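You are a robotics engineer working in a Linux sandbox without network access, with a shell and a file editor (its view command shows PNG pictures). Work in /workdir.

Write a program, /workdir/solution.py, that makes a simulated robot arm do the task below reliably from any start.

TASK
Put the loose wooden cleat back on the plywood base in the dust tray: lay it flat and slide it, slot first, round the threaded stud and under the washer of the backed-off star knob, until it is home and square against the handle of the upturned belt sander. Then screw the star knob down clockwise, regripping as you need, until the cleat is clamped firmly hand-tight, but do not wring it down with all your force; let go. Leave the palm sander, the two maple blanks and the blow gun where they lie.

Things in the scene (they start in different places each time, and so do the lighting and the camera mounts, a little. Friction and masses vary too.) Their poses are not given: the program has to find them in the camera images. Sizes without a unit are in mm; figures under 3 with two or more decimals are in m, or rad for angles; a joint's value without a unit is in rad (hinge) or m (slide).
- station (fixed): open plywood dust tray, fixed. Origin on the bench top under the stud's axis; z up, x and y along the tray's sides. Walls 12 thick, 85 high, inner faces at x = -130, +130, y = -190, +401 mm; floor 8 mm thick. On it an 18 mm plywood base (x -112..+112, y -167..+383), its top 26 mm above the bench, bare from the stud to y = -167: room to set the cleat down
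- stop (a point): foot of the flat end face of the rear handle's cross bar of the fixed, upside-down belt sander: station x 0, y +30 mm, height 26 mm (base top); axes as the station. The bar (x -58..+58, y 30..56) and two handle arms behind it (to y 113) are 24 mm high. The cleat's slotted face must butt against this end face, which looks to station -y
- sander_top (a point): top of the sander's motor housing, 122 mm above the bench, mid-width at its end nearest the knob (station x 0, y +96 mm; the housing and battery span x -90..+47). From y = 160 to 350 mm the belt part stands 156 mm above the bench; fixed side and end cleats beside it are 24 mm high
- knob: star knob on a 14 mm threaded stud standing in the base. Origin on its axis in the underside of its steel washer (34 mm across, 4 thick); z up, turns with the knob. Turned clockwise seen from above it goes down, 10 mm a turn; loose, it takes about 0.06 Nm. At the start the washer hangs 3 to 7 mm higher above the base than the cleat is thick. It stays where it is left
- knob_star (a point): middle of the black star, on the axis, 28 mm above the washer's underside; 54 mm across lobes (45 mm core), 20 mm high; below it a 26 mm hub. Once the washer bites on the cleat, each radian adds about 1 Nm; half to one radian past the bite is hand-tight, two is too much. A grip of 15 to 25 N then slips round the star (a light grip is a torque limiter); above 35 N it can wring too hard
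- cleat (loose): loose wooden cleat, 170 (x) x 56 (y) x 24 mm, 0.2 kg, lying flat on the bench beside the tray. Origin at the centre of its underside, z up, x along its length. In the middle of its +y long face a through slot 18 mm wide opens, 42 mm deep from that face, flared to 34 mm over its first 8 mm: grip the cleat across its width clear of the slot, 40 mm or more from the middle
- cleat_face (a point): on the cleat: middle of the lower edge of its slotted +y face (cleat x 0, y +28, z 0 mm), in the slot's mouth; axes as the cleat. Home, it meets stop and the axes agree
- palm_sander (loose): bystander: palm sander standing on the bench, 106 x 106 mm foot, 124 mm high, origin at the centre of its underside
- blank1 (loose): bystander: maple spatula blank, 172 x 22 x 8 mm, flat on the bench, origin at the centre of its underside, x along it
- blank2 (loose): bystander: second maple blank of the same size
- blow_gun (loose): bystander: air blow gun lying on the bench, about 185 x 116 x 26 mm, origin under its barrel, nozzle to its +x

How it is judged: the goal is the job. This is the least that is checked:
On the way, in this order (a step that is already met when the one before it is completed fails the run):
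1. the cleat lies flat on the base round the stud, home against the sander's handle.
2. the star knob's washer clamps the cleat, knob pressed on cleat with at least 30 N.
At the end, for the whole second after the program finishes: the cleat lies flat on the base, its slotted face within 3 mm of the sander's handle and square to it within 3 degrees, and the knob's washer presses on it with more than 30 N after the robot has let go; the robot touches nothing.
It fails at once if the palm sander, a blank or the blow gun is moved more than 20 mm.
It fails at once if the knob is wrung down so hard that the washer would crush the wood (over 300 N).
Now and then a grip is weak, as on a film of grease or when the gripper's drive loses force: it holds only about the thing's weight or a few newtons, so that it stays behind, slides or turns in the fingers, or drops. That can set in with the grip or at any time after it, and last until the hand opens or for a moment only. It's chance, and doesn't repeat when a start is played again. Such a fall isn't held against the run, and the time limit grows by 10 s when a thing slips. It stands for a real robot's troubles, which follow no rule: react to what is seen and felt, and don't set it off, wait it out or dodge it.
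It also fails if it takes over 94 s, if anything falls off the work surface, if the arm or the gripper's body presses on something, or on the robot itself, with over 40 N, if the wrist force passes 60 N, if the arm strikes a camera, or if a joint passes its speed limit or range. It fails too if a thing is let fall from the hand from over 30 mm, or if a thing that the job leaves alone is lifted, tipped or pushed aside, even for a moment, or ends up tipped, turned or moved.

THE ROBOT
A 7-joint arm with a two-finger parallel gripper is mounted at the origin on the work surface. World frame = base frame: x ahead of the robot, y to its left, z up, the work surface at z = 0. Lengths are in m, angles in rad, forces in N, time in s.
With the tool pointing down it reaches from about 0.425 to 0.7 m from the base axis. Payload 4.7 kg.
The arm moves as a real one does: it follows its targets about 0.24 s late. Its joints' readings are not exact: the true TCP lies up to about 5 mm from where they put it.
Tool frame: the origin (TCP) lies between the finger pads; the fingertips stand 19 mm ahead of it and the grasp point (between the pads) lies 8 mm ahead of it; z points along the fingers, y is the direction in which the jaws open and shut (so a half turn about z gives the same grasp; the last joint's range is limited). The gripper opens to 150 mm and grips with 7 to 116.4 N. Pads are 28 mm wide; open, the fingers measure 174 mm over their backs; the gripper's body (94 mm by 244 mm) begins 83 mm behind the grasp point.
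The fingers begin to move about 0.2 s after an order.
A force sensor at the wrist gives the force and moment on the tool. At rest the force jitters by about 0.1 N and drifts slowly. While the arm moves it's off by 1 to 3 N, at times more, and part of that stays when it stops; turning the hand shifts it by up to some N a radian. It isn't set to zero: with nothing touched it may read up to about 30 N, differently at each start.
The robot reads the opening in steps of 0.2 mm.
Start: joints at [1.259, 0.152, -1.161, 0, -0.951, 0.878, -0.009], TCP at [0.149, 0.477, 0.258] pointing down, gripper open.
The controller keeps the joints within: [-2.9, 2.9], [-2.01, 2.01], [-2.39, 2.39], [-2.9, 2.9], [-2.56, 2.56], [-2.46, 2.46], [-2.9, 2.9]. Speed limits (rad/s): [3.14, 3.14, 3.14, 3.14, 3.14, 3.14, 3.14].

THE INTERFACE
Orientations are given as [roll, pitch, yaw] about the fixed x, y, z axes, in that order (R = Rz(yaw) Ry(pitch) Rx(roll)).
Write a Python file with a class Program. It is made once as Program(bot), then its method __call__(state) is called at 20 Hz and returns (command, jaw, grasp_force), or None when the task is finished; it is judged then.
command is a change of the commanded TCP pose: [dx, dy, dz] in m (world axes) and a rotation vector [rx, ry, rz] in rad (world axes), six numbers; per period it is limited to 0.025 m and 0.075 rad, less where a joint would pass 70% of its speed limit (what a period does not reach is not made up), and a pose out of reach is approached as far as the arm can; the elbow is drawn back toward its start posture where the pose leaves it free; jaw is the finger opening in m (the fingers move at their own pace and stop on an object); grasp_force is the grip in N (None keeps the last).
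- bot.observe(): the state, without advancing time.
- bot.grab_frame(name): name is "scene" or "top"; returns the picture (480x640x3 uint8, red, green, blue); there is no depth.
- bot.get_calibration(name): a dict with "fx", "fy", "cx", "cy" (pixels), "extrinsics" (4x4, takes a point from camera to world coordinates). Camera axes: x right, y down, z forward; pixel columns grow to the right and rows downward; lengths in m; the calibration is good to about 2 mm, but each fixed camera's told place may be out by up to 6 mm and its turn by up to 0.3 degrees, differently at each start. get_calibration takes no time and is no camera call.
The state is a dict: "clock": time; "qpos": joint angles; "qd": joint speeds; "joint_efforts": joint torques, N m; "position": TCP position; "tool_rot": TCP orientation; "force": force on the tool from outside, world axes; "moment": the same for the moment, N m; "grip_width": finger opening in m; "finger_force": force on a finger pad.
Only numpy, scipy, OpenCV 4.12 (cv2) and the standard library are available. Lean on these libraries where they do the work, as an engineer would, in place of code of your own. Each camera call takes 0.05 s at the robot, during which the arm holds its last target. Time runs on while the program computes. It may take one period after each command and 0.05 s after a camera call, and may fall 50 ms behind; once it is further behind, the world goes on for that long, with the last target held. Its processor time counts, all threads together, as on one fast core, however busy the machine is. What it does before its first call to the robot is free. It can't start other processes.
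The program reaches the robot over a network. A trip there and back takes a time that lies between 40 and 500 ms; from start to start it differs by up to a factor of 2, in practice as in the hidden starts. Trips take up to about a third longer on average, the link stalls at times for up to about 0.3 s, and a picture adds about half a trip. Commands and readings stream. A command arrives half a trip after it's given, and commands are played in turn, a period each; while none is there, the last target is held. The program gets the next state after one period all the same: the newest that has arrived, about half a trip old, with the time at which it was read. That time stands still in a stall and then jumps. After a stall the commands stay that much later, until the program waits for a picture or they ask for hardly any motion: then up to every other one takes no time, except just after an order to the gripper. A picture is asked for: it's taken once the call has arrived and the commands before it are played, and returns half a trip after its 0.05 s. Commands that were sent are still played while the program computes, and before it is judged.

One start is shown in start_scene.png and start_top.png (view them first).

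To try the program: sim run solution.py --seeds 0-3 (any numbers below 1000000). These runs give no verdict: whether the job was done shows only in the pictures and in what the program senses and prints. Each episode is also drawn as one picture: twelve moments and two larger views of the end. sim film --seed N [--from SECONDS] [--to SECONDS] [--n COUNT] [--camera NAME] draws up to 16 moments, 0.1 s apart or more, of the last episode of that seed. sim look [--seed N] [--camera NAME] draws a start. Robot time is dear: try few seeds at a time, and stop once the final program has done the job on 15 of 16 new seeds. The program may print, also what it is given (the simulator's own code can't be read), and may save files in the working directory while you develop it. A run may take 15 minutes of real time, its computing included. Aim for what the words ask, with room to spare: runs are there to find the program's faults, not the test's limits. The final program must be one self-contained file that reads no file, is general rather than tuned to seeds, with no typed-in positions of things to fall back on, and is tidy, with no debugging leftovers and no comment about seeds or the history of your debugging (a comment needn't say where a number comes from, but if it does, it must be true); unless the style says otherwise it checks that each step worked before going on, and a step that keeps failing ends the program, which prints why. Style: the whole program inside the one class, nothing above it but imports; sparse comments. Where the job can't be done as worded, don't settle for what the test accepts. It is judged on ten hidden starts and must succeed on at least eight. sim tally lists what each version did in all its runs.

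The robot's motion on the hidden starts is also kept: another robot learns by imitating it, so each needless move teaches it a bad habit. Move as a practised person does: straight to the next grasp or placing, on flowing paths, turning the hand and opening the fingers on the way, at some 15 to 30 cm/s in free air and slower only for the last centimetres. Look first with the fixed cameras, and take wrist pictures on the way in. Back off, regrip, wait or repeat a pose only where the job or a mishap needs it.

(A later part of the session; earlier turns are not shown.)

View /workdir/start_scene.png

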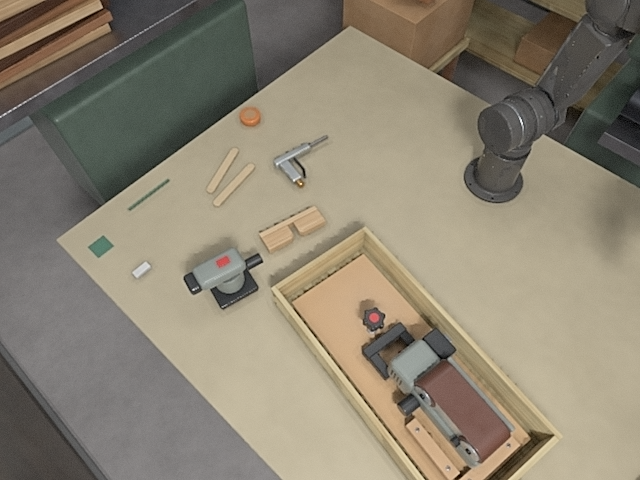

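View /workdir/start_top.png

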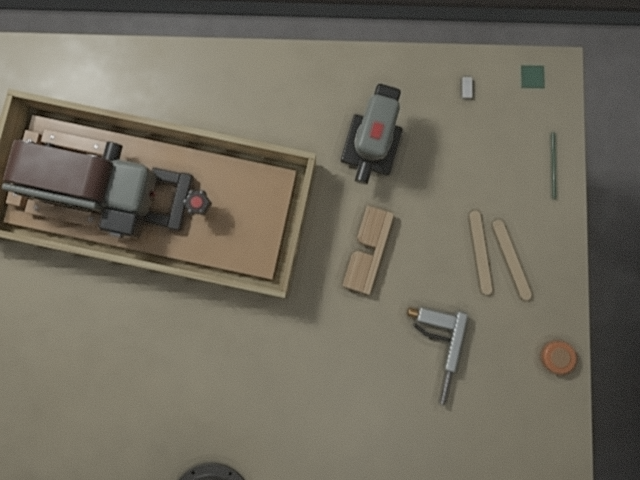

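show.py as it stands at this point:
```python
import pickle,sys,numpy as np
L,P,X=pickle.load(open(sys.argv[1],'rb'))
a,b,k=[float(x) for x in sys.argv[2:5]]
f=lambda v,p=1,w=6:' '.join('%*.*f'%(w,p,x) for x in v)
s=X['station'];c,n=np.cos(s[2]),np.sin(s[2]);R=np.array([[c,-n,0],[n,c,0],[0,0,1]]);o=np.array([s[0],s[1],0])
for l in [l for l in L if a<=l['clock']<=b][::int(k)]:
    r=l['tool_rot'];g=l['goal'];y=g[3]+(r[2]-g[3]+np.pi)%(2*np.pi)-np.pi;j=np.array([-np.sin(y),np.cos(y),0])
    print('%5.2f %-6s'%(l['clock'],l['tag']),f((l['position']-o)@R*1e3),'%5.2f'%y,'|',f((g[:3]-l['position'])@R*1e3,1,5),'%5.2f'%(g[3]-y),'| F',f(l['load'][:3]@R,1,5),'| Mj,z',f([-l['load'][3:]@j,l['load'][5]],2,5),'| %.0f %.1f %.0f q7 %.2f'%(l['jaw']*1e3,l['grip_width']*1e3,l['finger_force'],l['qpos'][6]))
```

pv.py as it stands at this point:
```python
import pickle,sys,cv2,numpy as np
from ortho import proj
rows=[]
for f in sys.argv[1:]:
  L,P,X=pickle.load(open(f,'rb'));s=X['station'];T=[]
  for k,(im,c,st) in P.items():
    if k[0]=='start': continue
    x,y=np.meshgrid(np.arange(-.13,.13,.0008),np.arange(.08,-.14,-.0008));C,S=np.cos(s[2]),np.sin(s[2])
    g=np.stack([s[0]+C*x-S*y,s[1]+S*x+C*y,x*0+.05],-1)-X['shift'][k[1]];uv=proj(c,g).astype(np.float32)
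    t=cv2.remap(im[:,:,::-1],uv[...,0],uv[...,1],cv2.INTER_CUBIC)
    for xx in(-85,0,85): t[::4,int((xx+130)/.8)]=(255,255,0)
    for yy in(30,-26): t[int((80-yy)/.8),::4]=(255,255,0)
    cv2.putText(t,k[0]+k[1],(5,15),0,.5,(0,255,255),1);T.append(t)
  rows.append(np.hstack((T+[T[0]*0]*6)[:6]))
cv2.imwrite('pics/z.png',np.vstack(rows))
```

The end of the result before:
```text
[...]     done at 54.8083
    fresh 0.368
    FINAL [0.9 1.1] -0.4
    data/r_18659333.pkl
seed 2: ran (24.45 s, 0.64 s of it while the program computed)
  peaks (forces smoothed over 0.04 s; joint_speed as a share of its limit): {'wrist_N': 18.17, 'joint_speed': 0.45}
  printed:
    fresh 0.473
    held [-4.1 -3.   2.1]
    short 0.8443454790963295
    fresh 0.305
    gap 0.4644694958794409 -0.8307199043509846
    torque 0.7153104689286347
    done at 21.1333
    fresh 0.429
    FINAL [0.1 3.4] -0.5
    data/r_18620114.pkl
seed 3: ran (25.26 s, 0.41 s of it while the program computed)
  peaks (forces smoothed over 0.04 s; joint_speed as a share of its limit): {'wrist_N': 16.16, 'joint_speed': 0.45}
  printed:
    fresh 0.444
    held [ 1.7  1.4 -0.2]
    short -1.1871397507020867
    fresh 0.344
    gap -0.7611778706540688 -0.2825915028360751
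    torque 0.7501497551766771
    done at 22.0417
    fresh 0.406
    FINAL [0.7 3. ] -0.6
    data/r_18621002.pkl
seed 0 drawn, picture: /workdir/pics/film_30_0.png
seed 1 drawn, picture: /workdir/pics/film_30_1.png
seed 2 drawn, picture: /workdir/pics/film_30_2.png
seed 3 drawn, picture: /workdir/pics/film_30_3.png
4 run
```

```bash
cd /workdir; python3 show.py data/r_18659333.pkl 5.8 10.5 2; python3 show.py data/r_18659333.pkl 20 29 3; python3 show.py data/r_18620239.pkl 8.8 13 2; sed -i 's/\[T\[0\]\*0\]\*6)\[:6\]/[T[0]*0]*6)[:6]/' pv.py; python3 pv.py data/r_18620239.pkl data/r_18659333.pkl data/r_18620114.pkl data/r_18621002.pkl
```

View /workdir/pics/z.png

```bash
cd /workdir; sim film --seed 1 --from 7.6 --to 11.4 --n 12
```

```text
 5.82 pick   -236.8 -403.6   27.7 -3.23 |   0.5   0.8  -0.7  0.00 | F  -0.1  -0.1  -0.0 | Mj,z -0.00 -0.01 | 40 90.1 0 q7 -0.61
 5.92 pick   -236.5 -403.3   27.2 -3.23 |   0.3   0.5  -0.2 -0.00 | F  -0.1  -0.0   0.1 | Mj,z  0.00  0.00 | 40 89.1 0 q7 -0.61
 6.03 pick   -236.4 -403.1   26.9 -3.23 |   0.2   0.3   0.1 -0.00 | F  -0.0  -0.1   0.2 | Mj,z  0.00 -0.00 | 40 71.5 0 q7 -0.61
 6.12 pick   -236.3 -403.0   26.8 -3.23 |   0.1   0.3   0.2 -0.00 | F  -0.3  -0.2   0.7 | Mj,z  0.07 -0.01 | 40 56.1 36 q7 -0.61
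 6.22 carry  -236.2 -402.9   26.8 -3.23 |  -0.1   0.2   2.9  0.00 | F  -0.7  -0.4   1.3 | Mj,z  0.08 -0.05 | 40 56.1 36 q7 -0.61
 6.33 carry  -235.9 -403.1   26.7 -3.22 |  -0.3   0.3   6.5 -0.01 | F   0.6   0.5   1.1 | Mj,z -0.12  0.01 | 40 55.8 36 q7 -0.62
 6.42 carry  -235.1 -402.3   26.7 -3.22 |  -1.3  -0.4  10.0 -0.01 | F  -0.1  -0.3   0.8 | Mj,z  0.05 -0.02 | 40 55.8 36 q7 -0.61
 6.52 carry  -235.0 -402.2   26.7 -3.22 |  -1.4  -0.4  14.5 -0.01 | F  -0.0  -0.0   0.9 | Mj,z -0.00  0.02 | 40 55.8 36 q7 -0.61
 6.62 carry  -235.8 -401.2   26.8 -3.22 |  -0.9  -1.0  22.9 -0.01 | F   0.9  -0.7  -0.3 | Mj,z -0.15 -0.00 | 40 55.8 36 q7 -0.61
 6.72 carry  -238.1 -398.6   28.4 -3.23 |   0.7  -2.9  33.8 -0.00 | F  -0.6  -0.3  -1.8 | Mj,z  0.02 -0.01 | 40 55.8 36 q7 -0.61
 6.83 carry  -238.2 -398.5   34.6 -3.23 |  -0.7  -1.2  43.9 -0.00 | F  -0.4   0.4  -2.6 | Mj,z  0.07  0.02 | 40 55.8 36 q7 -0.61
 6.92 carry  -237.0 -399.9   44.0 -3.22 |  -4.9   3.8  54.4 -0.01 | F  -0.9   0.6  -1.8 | Mj,z -0.04  0.01 | 40 55.8 36 q7 -0.61
 7.03 carry  -236.8 -400.1   55.9 -3.22 |  -8.7  12.4  64.7 -0.00 | F   0.0  -0.4  -2.4 | Mj,z  0.13 -0.02 | 40 55.8 36 q7 -0.61
 7.12 lay    -239.0 -398.0   70.6 -3.22 |  -1.2   1.9  15.4 -0.00 | F  -0.2   1.3  -2.1 | Mj,z  0.18  0.00 | 40 55.8 36 q7 -0.61
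 7.22 lay    -241.6 -395.4   88.9 -3.23 |   5.3  -7.4 -27.4 -0.00 | F  -0.6  -1.1  -3.4 | Mj,z  0.16 -0.01 | 40 55.8 36 q7 -0.61
 7.33 lay    -241.6 -394.9   99.6 -3.23 |   5.4  -7.8 -44.4 -0.00 | F  -0.1  -1.2   3.5 | Mj,z  0.07 -0.01 | 40 56.0 15 q7 -0.61
 7.42 lay    -240.3 -396.2   93.1 -3.22 |   4.1  -6.6 -45.8 -0.00 | F  -1.9   1.8   0.3 | Mj,z  0.48  0.13 | 40 56.0 15 q7 -0.61
 7.53 lay    -235.3 -402.1   78.4 -3.23 |  -0.9  -0.7 -39.2 -0.00 | F  -0.1  -1.4  -3.4 | Mj,z  0.11 -0.01 | 40 56.0 15 q7 -0.61
 7.62 lay    -234.5 -403.0   65.4 -3.23 |  -1.7   0.2 -34.1 -0.00 | F  -0.7  -0.4  -2.5 | Mj,z  0.14 -0.00 | 40 56.0 15 q7 -0.61
 7.72 lay    -236.7 -400.9   54.3 -3.23 |   0.4  -1.8 -27.3 -0.00 | F   0.4  -0.8  -2.0 | Mj,z  0.17 -0.00 | 40 56.0 15 q7 -0.61
 7.83 lay    -236.4 -401.5   45.2 -3.23 |   0.2  -1.3 -18.2 -0.00 | F  -0.5   1.4   1.3 | Mj,z -0.12 -0.02 | 40 56.0 15 q7 -0.61
 7.92 lay    -234.7 -403.7   37.2 -3.23 |  -1.5   0.9 -10.2 -0.00 | F  -0.5  -0.7   0.2 | Mj,z -0.10  0.02 | 40 56.0 15 q7 -0.61
 8.03 lay    -234.5 -404.0   31.7 -3.23 |  -1.7   1.3  -4.7 -0.00 | F  -0.2   0.7  -0.2 | Mj,z -0.12 -0.02 | 40 56.0 15 q7 -0.61
 8.12 letgo  -234.7 -403.8   29.2 -3.23 |   0.1  -0.1   1.0  0.00 | F   0.7  -0.3  -0.1 | Mj,z -0.24 -0.01 | 75 56.0 15 q7 -0.61
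 8.22 letgo  -234.7 -403.8   28.9 -3.23 |   0.1  -0.0   1.3  0.00 | F  -0.6   0.4   5.7 | Mj,z  0.03  0.00 | 75 56.0 15 q7 -0.61
 8.32 letgo  -234.7 -403.8   28.9 -3.23 |   0.1  -0.0   1.3  0.00 | F  -0.5   0.8   9.9 | Mj,z  0.00 -0.01 | 75 56.0 15 q7 -0.61
 8.43 clear  -235.6 -402.8   27.0 -3.23 |   0.9  -1.0   4.5  0.00 | F   0.1   0.2  -1.3 | Mj,z  0.02 -0.01 | 75 64.8 0 q7 -0.61
 8.53 clear  -236.5 -401.6   27.2 -3.23 |   1.8  -2.2   7.7  0.00 | F   0.3  -0.1   0.6 | Mj,z -0.04  0.01 | 75 73.8 0 q7 -0.61
 8.62 clear  -236.6 -401.5   27.1 -3.23 |   1.9  -2.3  11.3  0.00 | F   0.2   0.1   0.5 | Mj,z -0.00  0.00 | 75 74.9 0 q7 -0.61
 8.72 clear  -236.4 -401.8   28.1 -3.23 |   1.7  -2.0  15.1  0.00 | F  -0.3   0.1  -0.2 | Mj,z  0.03 -0.01 | 75 75.0 0 q7 -0.61
 8.82 clear  -235.2 -403.2   30.4 -3.23 |   0.6  -0.6  22.6  0.00 | F   0.2  -0.8   0.3 | Mj,z -0.02 -0.01 | 75 75.0 0 q7 -0.61
 8.93 clear  -234.8 -403.7   32.7 -3.23 |   0.1  -0.1  35.0  0.00 | F  -0.4  -0.1  -1.1 | Mj,z -0.03 -0.00 | 75 75.0 0 q7 -0.61
 9.03 clear  -234.9 -403.5   38.5 -3.23 |   0.3  -0.3  48.9  0.00 | F  -0.1  -0.5  -0.9 | Mj,z -0.01  0.00 | 75 75.0 0 q7 -0.61
 9.12 clear  -234.8 -403.7   48.0 -3.23 |   0.1  -0.2  64.2  0.00 | F  -0.0   0.2  -0.0 | Mj,z -0.00 -0.02 | 75 75.0 0 q7 -0.61
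 9.22 clear  -234.7 -403.8   60.1 -3.23 |   0.0  -0.0  80.1  0.00 | F   0.5  -0.2   0.2 | Mj,z  0.01 -0.01 | 75 75.0 0 q7 -0.61
 9.32 clear  -234.5 -404.1   79.1 -3.23 |  -0.1   0.5  89.1  0.00 | F  -0.4  -0.3  -0.5 | Mj,z  0.01 -0.00 | 75 75.0 0 q7 -0.61
 9.43 clear  -234.2 -404.5  101.2 -3.23 |   1.8  19.2  86.4  0.02 | F   0.0   0.6  -0.4 | Mj,z -0.01 -0.00 | 75 75.0 0 q7 -0.61
 9.53 clear  -233.8 -404.9  126.2 -3.23 |   4.4  44.7  71.6  0.05 | F  -0.6  -0.1  -0.5 | Mj,z -0.02 -0.01 | 75 75.0 0 q7 -0.61
 9.62 clear  -234.5 -403.5  151.7 -3.23 |   8.3  69.4  53.3  0.09 | F  -1.4  -3.4   2.1 | Mj,z  0.01 -0.02 | 75 75.0 0 q7 -0.61
 9.72 clear  -233.7 -391.9  172.7 -3.21 |  10.7  84.3  37.7  0.10 | F  -0.1  -2.8   0.9 | Mj,z  0.03 -0.00 | 75 75.0 0 q7 -0.60
 9.82 clear  -229.0 -371.6  189.5 -3.19 |   9.2  90.6  25.3  0.11 | F   2.6   1.5   1.3 | Mj,z -0.08  0.00 | 75 75.0 0 q7 -0.60
 9.93 clear  -223.5 -351.4  204.0 -3.16 |   6.9  97.2  14.4  0.12 | F   0.0  -1.6   1.3 | Mj,z -0.05  0.00 | 75 75.0 0 q7 -0.59
10.03 clear  -220.7 -325.4  211.5 -3.13 |   7.4  98.1  10.0  0.12 | F   0.7  -0.9   0.3 | Mj,z  0.01 -0.00 | 75 75.0 0 q7 -0.58
10.12 clear  -218.0 -298.5  217.5 -3.10 |   8.0  98.1   6.7  0.12 | F   1.1  -0.9   1.3 | Mj,z  0.00  0.01 | 75 75.0 0 q7 -0.57
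10.22 clear  -215.4 -271.3  222.0 -3.06 |   8.6  97.8   4.4  0.12 | F   0.6  -0.7   1.8 | Mj,z  0.02  0.00 | 75 75.0 0 q7 -0.55
10.32 clear  -211.9 -244.6  225.7 -3.03 |   8.4  97.9   2.7  0.12 | F   1.4  -2.4   0.9 | Mj,z  0.03  0.00 | 75 75.0 0 q7 -0.53
10.43 clear  -208.5 -217.7  228.8 -3.00 |   8.3  97.9   1.4  0.12 | F  -0.3  -1.0   0.8 | Mj,z  0.01 -0.01 | 75 75.0 0 q7 -0.51
20.02 carry  -155.2 -251.1  147.2 -3.07 |  42.5  73.0  -6.1  0.06 | F  -0.5  -0.2  -3.0 | Mj,z  0.20  0.00 | 40 55.8 36 q7 -0.43
20.17 carry  -138.6 -218.2  146.2 -3.04 |  43.5  70.5 -16.3  0.05 | F  -0.2   0.4  -1.2 | Mj,z  0.23 -0.00 | 40 55.8 36 q7 -0.39
20.32 carry  -120.0 -186.9  143.8 -3.01 |  36.0  64.1 -37.6  0.04 | F   0.1  -0.9  -1.9 | Mj,z  0.13  0.01 | 40 55.8 36 q7 -0.35
20.47 carry  -103.5 -156.2  135.2 -2.98 |  23.4  47.9 -52.8  0.02 | F  -0.5  -0.1  -4.2 | Mj,z  0.35  0.02 | 40 55.8 36 q7 -0.31
20.61 carry   -84.1 -130.4  122.3 -2.96 |   5.0  29.7 -56.9 -0.01 | F  -0.2  -2.4  -1.5 | Mj,z  0.07 -0.01 | 40 55.8 36 q7 -0.27
20.77 carry   -78.3 -112.1   96.5 -2.95 |  -0.7  14.1 -38.5 -0.01 | F   0.4  -0.8  -3.4 | Mj,z  0.16 -0.01 | 40 55.8 36 q7 -0.24
20.92 sight   -80.6 -102.7   74.7 -2.96 |   1.6   6.8 -16.7 -0.01 | F  -1.9  -1.2  -3.4 | Mj,z  0.11 -0.01 | 40 55.8 36 q7 -0.22
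21.07 sight   -74.7 -100.1   64.5 -2.96 |  -4.3   6.3  -6.5 -0.00 | F   1.8  -1.2  -0.1 | Mj,z -0.62 -0.01 | 40 55.8 36 q7 -0.21
21.43 slide   -77.6  -95.1   58.3 -2.97 |  -6.2   7.9  -0.8 -0.01 | F  -0.2  -0.4   0.7 | Mj,z -0.06 -0.10 | 40 55.8 36 q7 -0.19
21.57 slide   -79.6  -93.8   56.4 -2.97 |  -6.1  15.6   0.4 -0.02 | F  -0.3  -0.6   1.0 | Mj,z -0.14 -0.01 | 40 55.8 36 q7 -0.19
21.72 slide   -82.8  -90.8   54.6 -2.98 |  -3.8  21.6   1.1 -0.01 | F   0.1  -0.5   0.9 | Mj,z -0.04 -0.03 | 40 55.8 36 q7 -0.17
21.88 slide   -85.4  -82.4   55.0 -2.99 |  -1.6  22.2  -0.4 -0.00 | F  -0.7  -0.1   0.1 | Mj,z  0.15 -0.03 | 40 55.8 36 q7 -0.15
22.02 slide   -86.2  -72.1   54.9 -2.99 |  -1.0  20.9  -0.9 -0.00 | F  -0.9  -0.7  -0.4 | Mj,z  0.19 -0.11 | 40 55.8 36 q7 -0.13
22.18 slide   -86.4  -62.7   54.4 -2.99 |  -0.8  20.3  -0.4 -0.00 | F  -0.5   0.1  -0.4 | Mj,z  0.13 -0.11 | 40 55.8 36 q7 -0.11
22.32 slide   -86.5  -53.6   53.9 -2.99 |  -0.7  18.5   0.1 -0.00 | F  -0.4  -0.7   0.2 | Mj,z  0.09 -0.12 | 40 55.8 36 q7 -0.09
22.48 slide   -86.7  -44.9   53.8 -2.99 |  -0.5  16.0   0.2 -0.00 | F  -0.3  -0.7   1.0 | Mj,z  0.05 -0.11 | 40 55.8 36 q7 -0.08
22.62 slide   -86.8  -37.7   53.7 -2.99 |  -0.5  14.8   0.3 -0.00 | F  -0.4  -0.8   1.5 | Mj,z  0.05 -0.09 | 40 55.8 36 q7 -0.06
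22.77 slide   -86.8  -31.1   53.7 -2.99 |  -0.4  14.2   0.3 -0.00 | F  -0.8  -0.7   2.1 | Mj,z  0.06 -0.08 | 40 55.8 36 q7 -0.05
22.93 slide   -86.3  -25.0   53.7 -2.99 |  -0.9  14.1   0.3  0.00 | F   1.3  -1.3   1.0 | Mj,z -0.29 -0.18 | 40 55.8 36 q7 -0.03
23.07 slide   -86.1  -19.0   53.7 -2.99 |  -1.1  12.8   0.3  0.00 | F   1.8  -0.7   0.2 | Mj,z -0.47 -0.20 | 40 55.8 36 q7 -0.02
23.23 slide   -86.0  -13.1   53.7 -2.99 |  -1.2  10.5   0.3 -0.00 | F   2.8  -1.5   0.3 | Mj,z -0.61 -0.21 | 40 55.8 36 q7 -0.01
23.37 slide   -85.9   -8.2   53.7 -2.99 |  -1.3   8.6   0.3 -0.00 | F   2.1  -1.4   0.6 | Mj,z -0.60 -0.18 | 40 55.8 36 q7 -0.00
23.52 slide   -85.8   -4.0   53.7 -2.99 |  -1.4   7.4   0.3 -0.00 | F   2.5  -1.3   0.6 | Mj,z -0.60 -0.14 | 40 55.8 36 q7 0.01
23.68 slide   -85.8   -3.4   53.8 -2.99 |  -1.4   9.7   0.2 -0.00 | F   2.1  -2.5   2.0 | Mj,z -0.56 -0.10 | 40 55.8 36 q7 0.01
23.82 home    -85.8   -3.1   54.0 -2.99 |  -1.4  -1.1   0.0  0.00 | F   2.0 -12.5   2.5 | Mj,z -0.57 -0.15 | 40 55.8 36 q7 0.02
23.98 home    -85.9   -3.0   54.0 -2.99 |  -1.4  -1.2   0.0  0.00 | F   1.9 -14.6   2.8 | Mj,z -0.54 -0.18 | 90 55.8 36 q7 0.02
24.12 home    -85.8   -3.4   53.9 -2.99 |  -1.4  -0.8   0.1 -0.00 | F   2.2  -1.9   2.0 | Mj,z -0.56 -0.16 | 90 55.8 36 q7 0.02
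24.42 home    -90.3    2.1   52.4 -2.98 |   3.0  -6.3   1.6 -0.01 | F  -1.1  -0.1  -0.6 | Mj,z  0.51  0.00 | 40 89.3 0 q7 0.01
24.57 home    -90.6   -0.2   52.4 -2.98 |   3.3  -4.0   1.6 -0.01 | F  -1.2   0.1  -0.5 | Mj,z  0.47  0.01 | 40 89.9 0 q7 0.01
24.72 home    -89.1   -2.9   52.5 -2.99 |   1.9  -1.3   1.5 -0.00 | F  -0.4   0.4  -0.8 | Mj,z  0.44  0.00 | 40 76.4 0 q7 0.01
24.87 back    -88.7   -3.6   52.5 -2.99 |   1.5  -1.8   1.5 -0.00 | F  -1.1   0.7  -0.5 | Mj,z  0.53  0.02 | 40 55.6 36 q7 0.01
25.01 back    -88.7   -3.8   52.5 -2.99 |   1.5 -11.9   1.5 -0.00 | F  -0.8   0.6  -0.9 | Mj,z  0.53  0.01 | 40 55.6 36 q7 0.01
25.17 back    -88.5   -5.0   52.5 -2.98 |   1.3 -22.8   1.5 -0.01 | F  -0.5   1.6  -1.1 | Mj,z  0.51  0.01 | 40 55.6 36 q7 -0.00
25.32 back    -88.5  -13.3   52.5 -2.98 |   1.3 -26.4   1.5 -0.00 | F  -0.4   0.8  -1.2 | Mj,z  0.49  0.04 | 40 55.6 36 q7 -0.02
25.47 back    -88.8  -24.2   52.6 -2.99 |   1.5 -27.5   1.4 -0.00 | F  -1.2   0.1  -2.2 | Mj,z  0.53  0.03 | 40 55.6 36 q7 -0.04
25.62 back    -89.1  -36.0   54.3 -2.99 |   1.8 -27.7  -0.3 -0.00 | F  -0.1   0.4  -3.2 | Mj,z  0.61  0.01 | 40 55.6 36 q7 -0.06
25.77 back    -88.6  -47.9   54.6 -2.99 |   1.4 -27.8  -0.6 -0.00 | F  -1.1   0.8  -3.6 | Mj,z  0.69  0.00 | 40 55.6 36 q7 -0.08
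25.92 back    -87.8  -59.8   54.0 -2.99 |   0.5 -27.9  -0.0 -0.00 | F  -0.2   0.3  -2.9 | Mj,z  0.66 -0.00 | 40 55.6 36 q7 -0.11
26.07 sight   -87.2  -72.3   53.7 -2.99 |  -0.1 -19.9   0.3 -0.00 | F   0.8  -0.2  -2.4 | Mj,z  0.66  0.01 | 40 55.6 36 q7 -0.13
26.40 slide   -87.3  -95.2   53.5 -3.00 |   0.6   6.9   1.5  0.01 | F  -1.3  -1.7  -0.3 | Mj,z  0.03 -0.01 | 40 55.6 36 q7 -0.16
26.56 slide   -87.2  -94.5   53.6 -2.99 |   0.8  14.9   3.3  0.00 | F  -1.5  -0.4  -0.6 | Mj,z  0.05  0.08 | 40 55.6 36 q7 -0.17
26.71 slide   -86.9  -91.3   53.8 -3.00 |   0.7  20.7   1.6  0.01 | F  -1.4  -0.5   0.6 | Mj,z  0.01 -0.01 | 40 55.6 36 q7 -0.16
26.80 slide   -86.3  -86.3   53.8 -2.99 |   0.2  24.7   0.2  0.01 | F  -1.4  -0.3   0.5 | Mj,z  0.00 -0.02 | 40 55.6 36 q7 -0.15
27.01 slide   -83.8  -74.1   55.1 -2.99 |  -2.4  21.5  -1.1  0.00 | F  -0.0   0.4   0.6 | Mj,z -0.04 -0.01 | 40 55.6 36 q7 -0.13
27.16 slide   -82.8  -66.8   56.6 -2.98 |  -3.3  22.3  -2.6 -0.00 | F   0.2   0.2   0.7 | Mj,z -0.04  0.01 | 40 55.6 36 q7 -0.12
27.30 slide   -84.6  -60.5   55.2 -2.98 |  -1.5  22.5  -1.2 -0.00 | F  -1.0  -0.1   0.0 | Mj,z  0.05 -0.01 | 40 55.6 36 q7 -0.11
27.46 slide   -85.3  -52.3   54.3 -2.98 |  -0.8  20.3  -0.3 -0.00 | F  -1.1   0.5  -0.7 | Mj,z  0.02  0.01 | 40 55.6 36 q7 -0.09
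27.61 slide   -85.7  -44.9   53.8 -2.98 |  -0.4  18.9   0.2 -0.00 | F  -0.4   0.6   0.6 | Mj,z  0.01 -0.00 | 40 55.6 36 q7 -0.08
27.75 slide   -85.8  -38.7   53.7 -2.98 |  -0.3  18.7   0.3 -0.00 | F  -1.0   0.4   0.3 | Mj,z -0.01 -0.01 | 40 55.6 36 q7 -0.07
27.91 slide   -85.9  -32.2   53.6 -2.98 |  -0.2  17.7   0.4 -0.00 | F  -0.9  -0.0   0.0 | Mj,z -0.01 -0.01 | 40 55.6 36 q7 -0.05
28.06 slide   -85.9  -26.1   53.6 -2.98 |  -0.2  15.7   0.4 -0.00 | F  -0.9   0.3   0.1 | Mj,z -0.02 -0.01 | 40 55.6 36 q7 -0.04
28.21 slide   -85.9  -20.2   53.5 -2.98 |  -0.2  12.8   0.5 -0.00 | F  -0.6   0.6   0.3 | Mj,z -0.03 -0.01 | 40 55.6 36 q7 -0.03
28.35 slide   -85.9  -14.8   53.5 -2.98 |  -0.2  10.5   0.5 -0.00 | F  -0.2   0.0   0.0 | Mj,z -0.01 -0.00 | 40 55.6 36 q7 -0.02
28.51 slide   -85.9  -10.5   53.5 -2.98 |  -0.2   9.2   0.5 -0.00 | F   0.0   0.0   0.9 | Mj,z -0.02 -0.01 | 40 55.6 36 q7 -0.01
28.66 slide   -86.0   -7.1   53.5 -2.98 |  -0.1   8.8   0.5 -0.00 | F  -0.6  -0.0   0.4 | Mj,z -0.02 -0.01 | 40 55.6 36 q7 -0.00
28.79 slide   -86.0   -4.4   53.5 -2.98 |  -0.2   9.1   0.5 -0.00 | F  -0.4   0.2   0.6 | Mj,z -0.03 -0.01 | 40 55.6 36 q7 0.00
28.95 slide   -86.0   -3.7   53.5 -2.99 |  -0.1  11.4   0.5  0.00 | F  -0.7  -2.2   0.1 | Mj,z -0.05 -0.01 | 40 55.6 36 q7 0.01
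 8.80 sight   -78.6  -97.8   65.0 -3.33 |  -0.4   4.7  -7.0 -0.01 | F   0.6   0.9  -3.0 | Mj,z  0.17  0.00 | 40 55.8 36 q7 0.11
 9.13 slide   -78.8  -93.8   58.3 -3.34 |   0.1   4.5  -0.6  0.01 | F  -0.1  -0.5   1.0 | Mj,z -0.01 -0.00 | 40 55.8 36 q7 0.13
 9.24 slide   -78.9  -93.1   57.9 -3.34 |   0.3   9.6  -0.5  0.01 | F  -0.2  -0.5   0.8 | Mj,z -0.01 -0.01 | 40 55.8 36 q7 0.13
 9.33 slide   -78.9  -92.2   57.6 -3.34 |   0.4  14.7  -0.6  0.01 | F   0.2  -0.6   0.9 | Mj,z -0.04  0.00 | 40 55.8 36 q7 0.13
 9.43 slide   -79.2  -90.3   56.8 -3.34 |   0.7  18.8  -0.5  0.01 | F  -0.2  -0.3   1.3 | Mj,z -0.02 -0.00 | 40 55.8 36 q7 0.13
 9.53 slide   -79.5  -87.4   55.7 -3.34 |   1.1  21.9  -0.1  0.01 | F   0.2  -0.5   0.6 | Mj,z -0.03 -0.01 | 40 55.8 36 q7 0.14
 9.62 slide   -80.0  -84.0   54.6 -3.34 |   1.6  24.5   0.4  0.01 | F   0.7  -0.5   1.5 | Mj,z -0.10 -0.02 | 40 55.8 36 q7 0.15
 9.74 slide   -80.5  -78.6   53.5 -3.34 |   2.2  25.1   0.8  0.02 | F  -0.5  -1.3   1.7 | Mj,z -0.17 -0.11 | 40 55.8 36 q7 0.16
 9.84 slide   -79.6  -72.1   53.7 -3.33 |   1.3  24.6   0.3  0.01 | F  -0.1  -0.4   2.3 | Mj,z -0.15 -0.02 | 40 55.8 36 q7 0.17
 9.94 slide   -78.8  -65.5   53.8 -3.33 |   0.4  24.0   0.2  0.01 | F  -0.6   0.0   0.9 | Mj,z -0.10 -0.02 | 40 55.8 36 q7 0.18
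10.03 slide   -78.6  -59.6   53.7 -3.33 |   0.2  23.6   0.3  0.00 | F  -0.2   0.6   0.7 | Mj,z -0.10 -0.03 | 40 55.8 36 q7 0.19
10.13 slide   -78.5  -53.4   53.5 -3.32 |   0.1  22.1   0.5  0.00 | F   0.2  -0.1   0.5 | Mj,z -0.14 -0.03 | 40 55.8 36 q7 0.20
10.23 slide   -78.4  -47.4   53.5 -3.32 |  -0.0  20.2   0.5  0.00 | F  -1.2  -0.0   1.7 | Mj,z -0.14 -0.02 | 40 55.8 36 q7 0.21
10.33 slide   -78.3  -41.6   53.5 -3.32 |  -0.0  18.4   0.5  0.00 | F   0.3  -0.6   1.2 | Mj,z -0.15 -0.03 | 40 55.8 36 q7 0.22
10.43 slide   -78.3  -36.4   53.5 -3.32 |  -0.1  17.2   0.5  0.00 | F   0.1  -0.1   1.7 | Mj,z -0.14 -0.02 | 40 55.8 36 q7 0.23
10.54 slide   -78.2  -31.7   53.5 -3.32 |  -0.1  16.5   0.5 -0.00 | F   0.6  -0.9   1.9 | Mj,z -0.14 -0.02 | 40 55.8 36 q7 0.24
10.63 slide   -78.2  -27.7   53.5 -3.32 |  -0.1  16.5   0.5 -0.00 | F   0.6  -1.2   1.7 | Mj,z -0.15 -0.04 | 40 55.8 36 q7 0.25
10.74 slide   -78.3  -23.2   53.5 -3.32 |  -0.1  16.0   0.5 -0.00 | F   0.3  -1.0   2.0 | Mj,z -0.15 -0.03 | 40 55.8 36 q7 0.26
10.84 slide   -78.6  -19.3   53.4 -3.32 |   0.2  15.5   0.6 -0.00 | F  -0.8  -1.2   1.2 | Mj,z -0.06 -0.04 | 40 55.8 36 q7 0.26
10.93 slide   -78.6  -15.6   53.4 -3.32 |   0.2  14.6   0.6 -0.00 | F  -0.4  -1.2   1.5 | Mj,z -0.03 -0.05 | 40 55.8 36 q7 0.27
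11.04 slide   -78.5  -11.2   53.4 -3.32 |   0.2  12.4   0.6 -0.00 | F  -0.4  -1.0   1.9 | Mj,z -0.01 -0.03 | 40 55.8 36 q7 0.28
11.14 slide   -78.5   -7.5   53.4 -3.32 |   0.2  10.7   0.6 -0.00 | F  -1.5  -0.9   1.9 | Mj,z  0.02 -0.04 | 40 55.8 36 q7 0.29
11.24 slide   -78.5   -4.3   53.4 -3.32 |   0.2   9.5   0.6 -0.00 | F  -1.2  -0.4   1.7 | Mj,z  0.03 -0.05 | 40 55.8 36 q7 0.29
11.32 slide   -78.5   -1.9   53.4 -3.32 |   0.1   9.1   0.6 -0.00 | F  -1.6  -1.1   1.7 | Mj,z  0.06 -0.06 | 40 55.8 36 q7 0.30
11.44 slide   -78.5    0.9   53.4 -3.32 |   0.1   8.3   0.6 -0.00 | F  -1.1  -1.2   1.0 | Mj,z  0.08 -0.05 | 40 55.8 36 q7 0.30
11.53 slide   -78.5    2.8   53.4 -3.32 |   0.1   8.4   0.6 -0.00 | F  -1.1  -1.0   2.1 | Mj,z  0.05 -0.08 | 40 55.8 36 q7 0.31
11.64 slide   -78.5    2.8   53.4 -3.32 |   0.1  10.4   0.6 -0.00 | F  -2.0  -3.7   3.1 | Mj,z  0.23 -0.07 | 40 55.8 36 q7 0.31
11.72 slide   -78.5    2.9   53.3 -3.32 |   0.1  12.4   0.7 -0.00 | F  -2.7  -4.1   3.3 | Mj,z  0.41 -0.08 | 40 55.8 36 q7 0.31
11.84 home    -78.6    3.1   53.3 -3.33 |   0.2  -1.1   0.7  0.00 | F  -1.5 -13.4   4.9 | Mj,z  0.10 -0.25 | 40 55.8 36 q7 0.32
11.93 home    -78.7    3.3   53.3 -3.33 |   0.3  -1.3   0.7  0.01 | F  -0.8 -17.9   6.1 | Mj,z -0.02 -0.38 | 90 55.8 36 q7 0.32
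12.04 home    -78.7    3.3   53.3 -3.33 |   0.3  -1.3   0.7  0.01 | F  -1.4 -17.9   6.5 | Mj,z  0.05 -0.39 | 90 55.8 36 q7 0.32
12.14 home    -78.4    3.0   53.2 -3.32 |   0.1  -1.0   0.8  0.00 | F  -3.0  -7.5   3.1 | Mj,z  0.45 -0.24 | 90 55.8 36 q7 0.32
12.24 wind    -76.5    7.3   53.9 -3.32 |  -1.9  -5.3   1.4 -0.00 | F  -1.7   5.3   3.6 | Mj,z -0.02 -0.00 | 90 66.2 0 q7 0.31
12.53 wind    -76.7    8.4   54.4 -3.31 |  -1.6  -6.4   7.1 -0.01 | F  -0.6   0.8   3.0 | Mj,z -0.13  0.01 | 90 89.9 0 q7 0.30
12.63 wind    -76.7    5.9   54.2 -3.32 |  -1.7  -3.9  18.2  0.01 | F  -0.6  -0.3   2.9 | Mj,z -0.16  0.00 | 90 90.1 0 q7 0.30
12.74 wind    -75.7    4.1   55.6 -3.32 |  -2.7  -2.1  31.3  0.05 | F   0.2  -0.5   3.2 | Mj,z -0.20 -0.01 | 90 90.1 0 q7 0.30
12.83 wind    -77.9    2.4   57.7 -3.32 |  -0.5  -0.4  45.1  0.12 | F  -0.2  -0.3   2.5 | Mj,z -0.27 -0.01 | 90 90.1 0 q7 0.30
12.93 wind    -84.1   -0.0   65.0 -3.31 |   7.3   2.0  51.2  0.22 | F  -2.6  -1.6   1.0 | Mj,z  0.07 -0.00 | 90 90.1 0 q7 0.29
```

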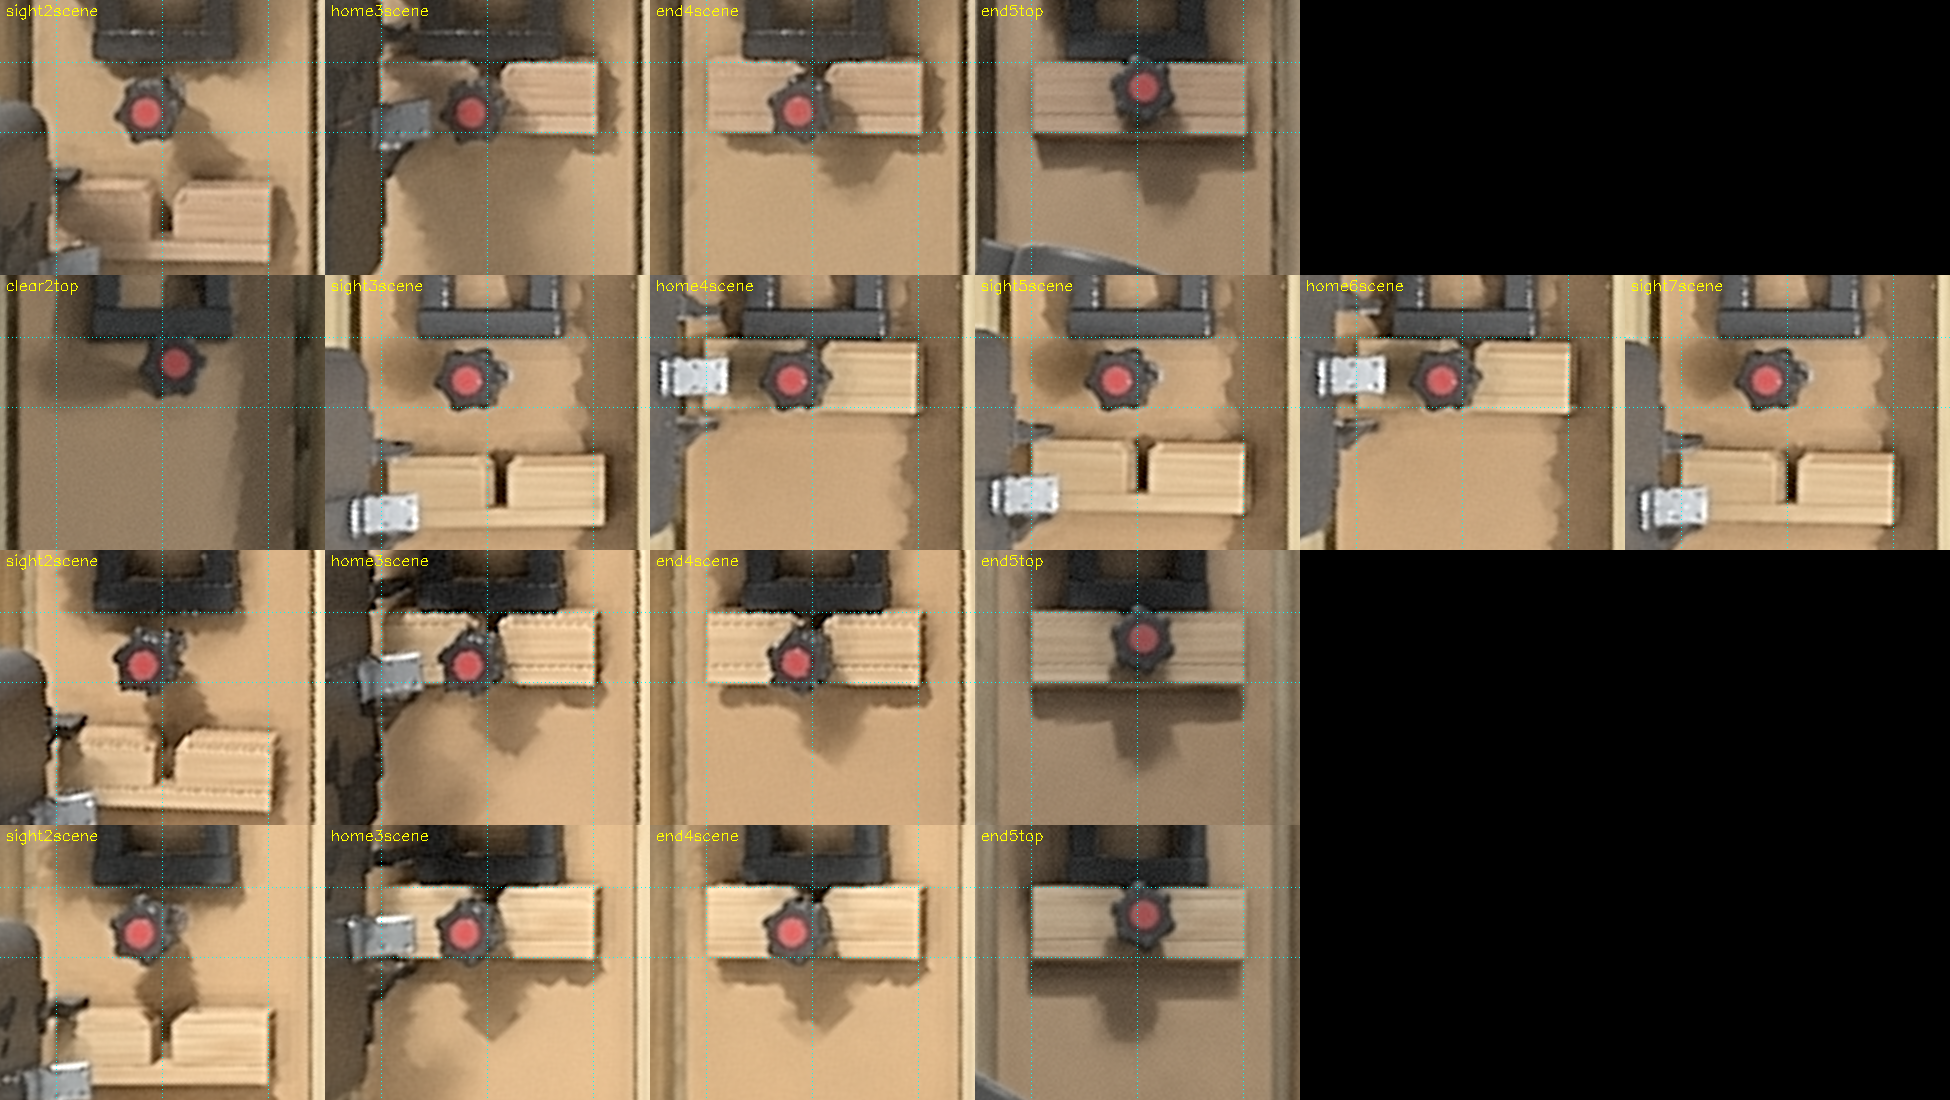

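```text
picture: /workdir/pics/part_0_1.png
```

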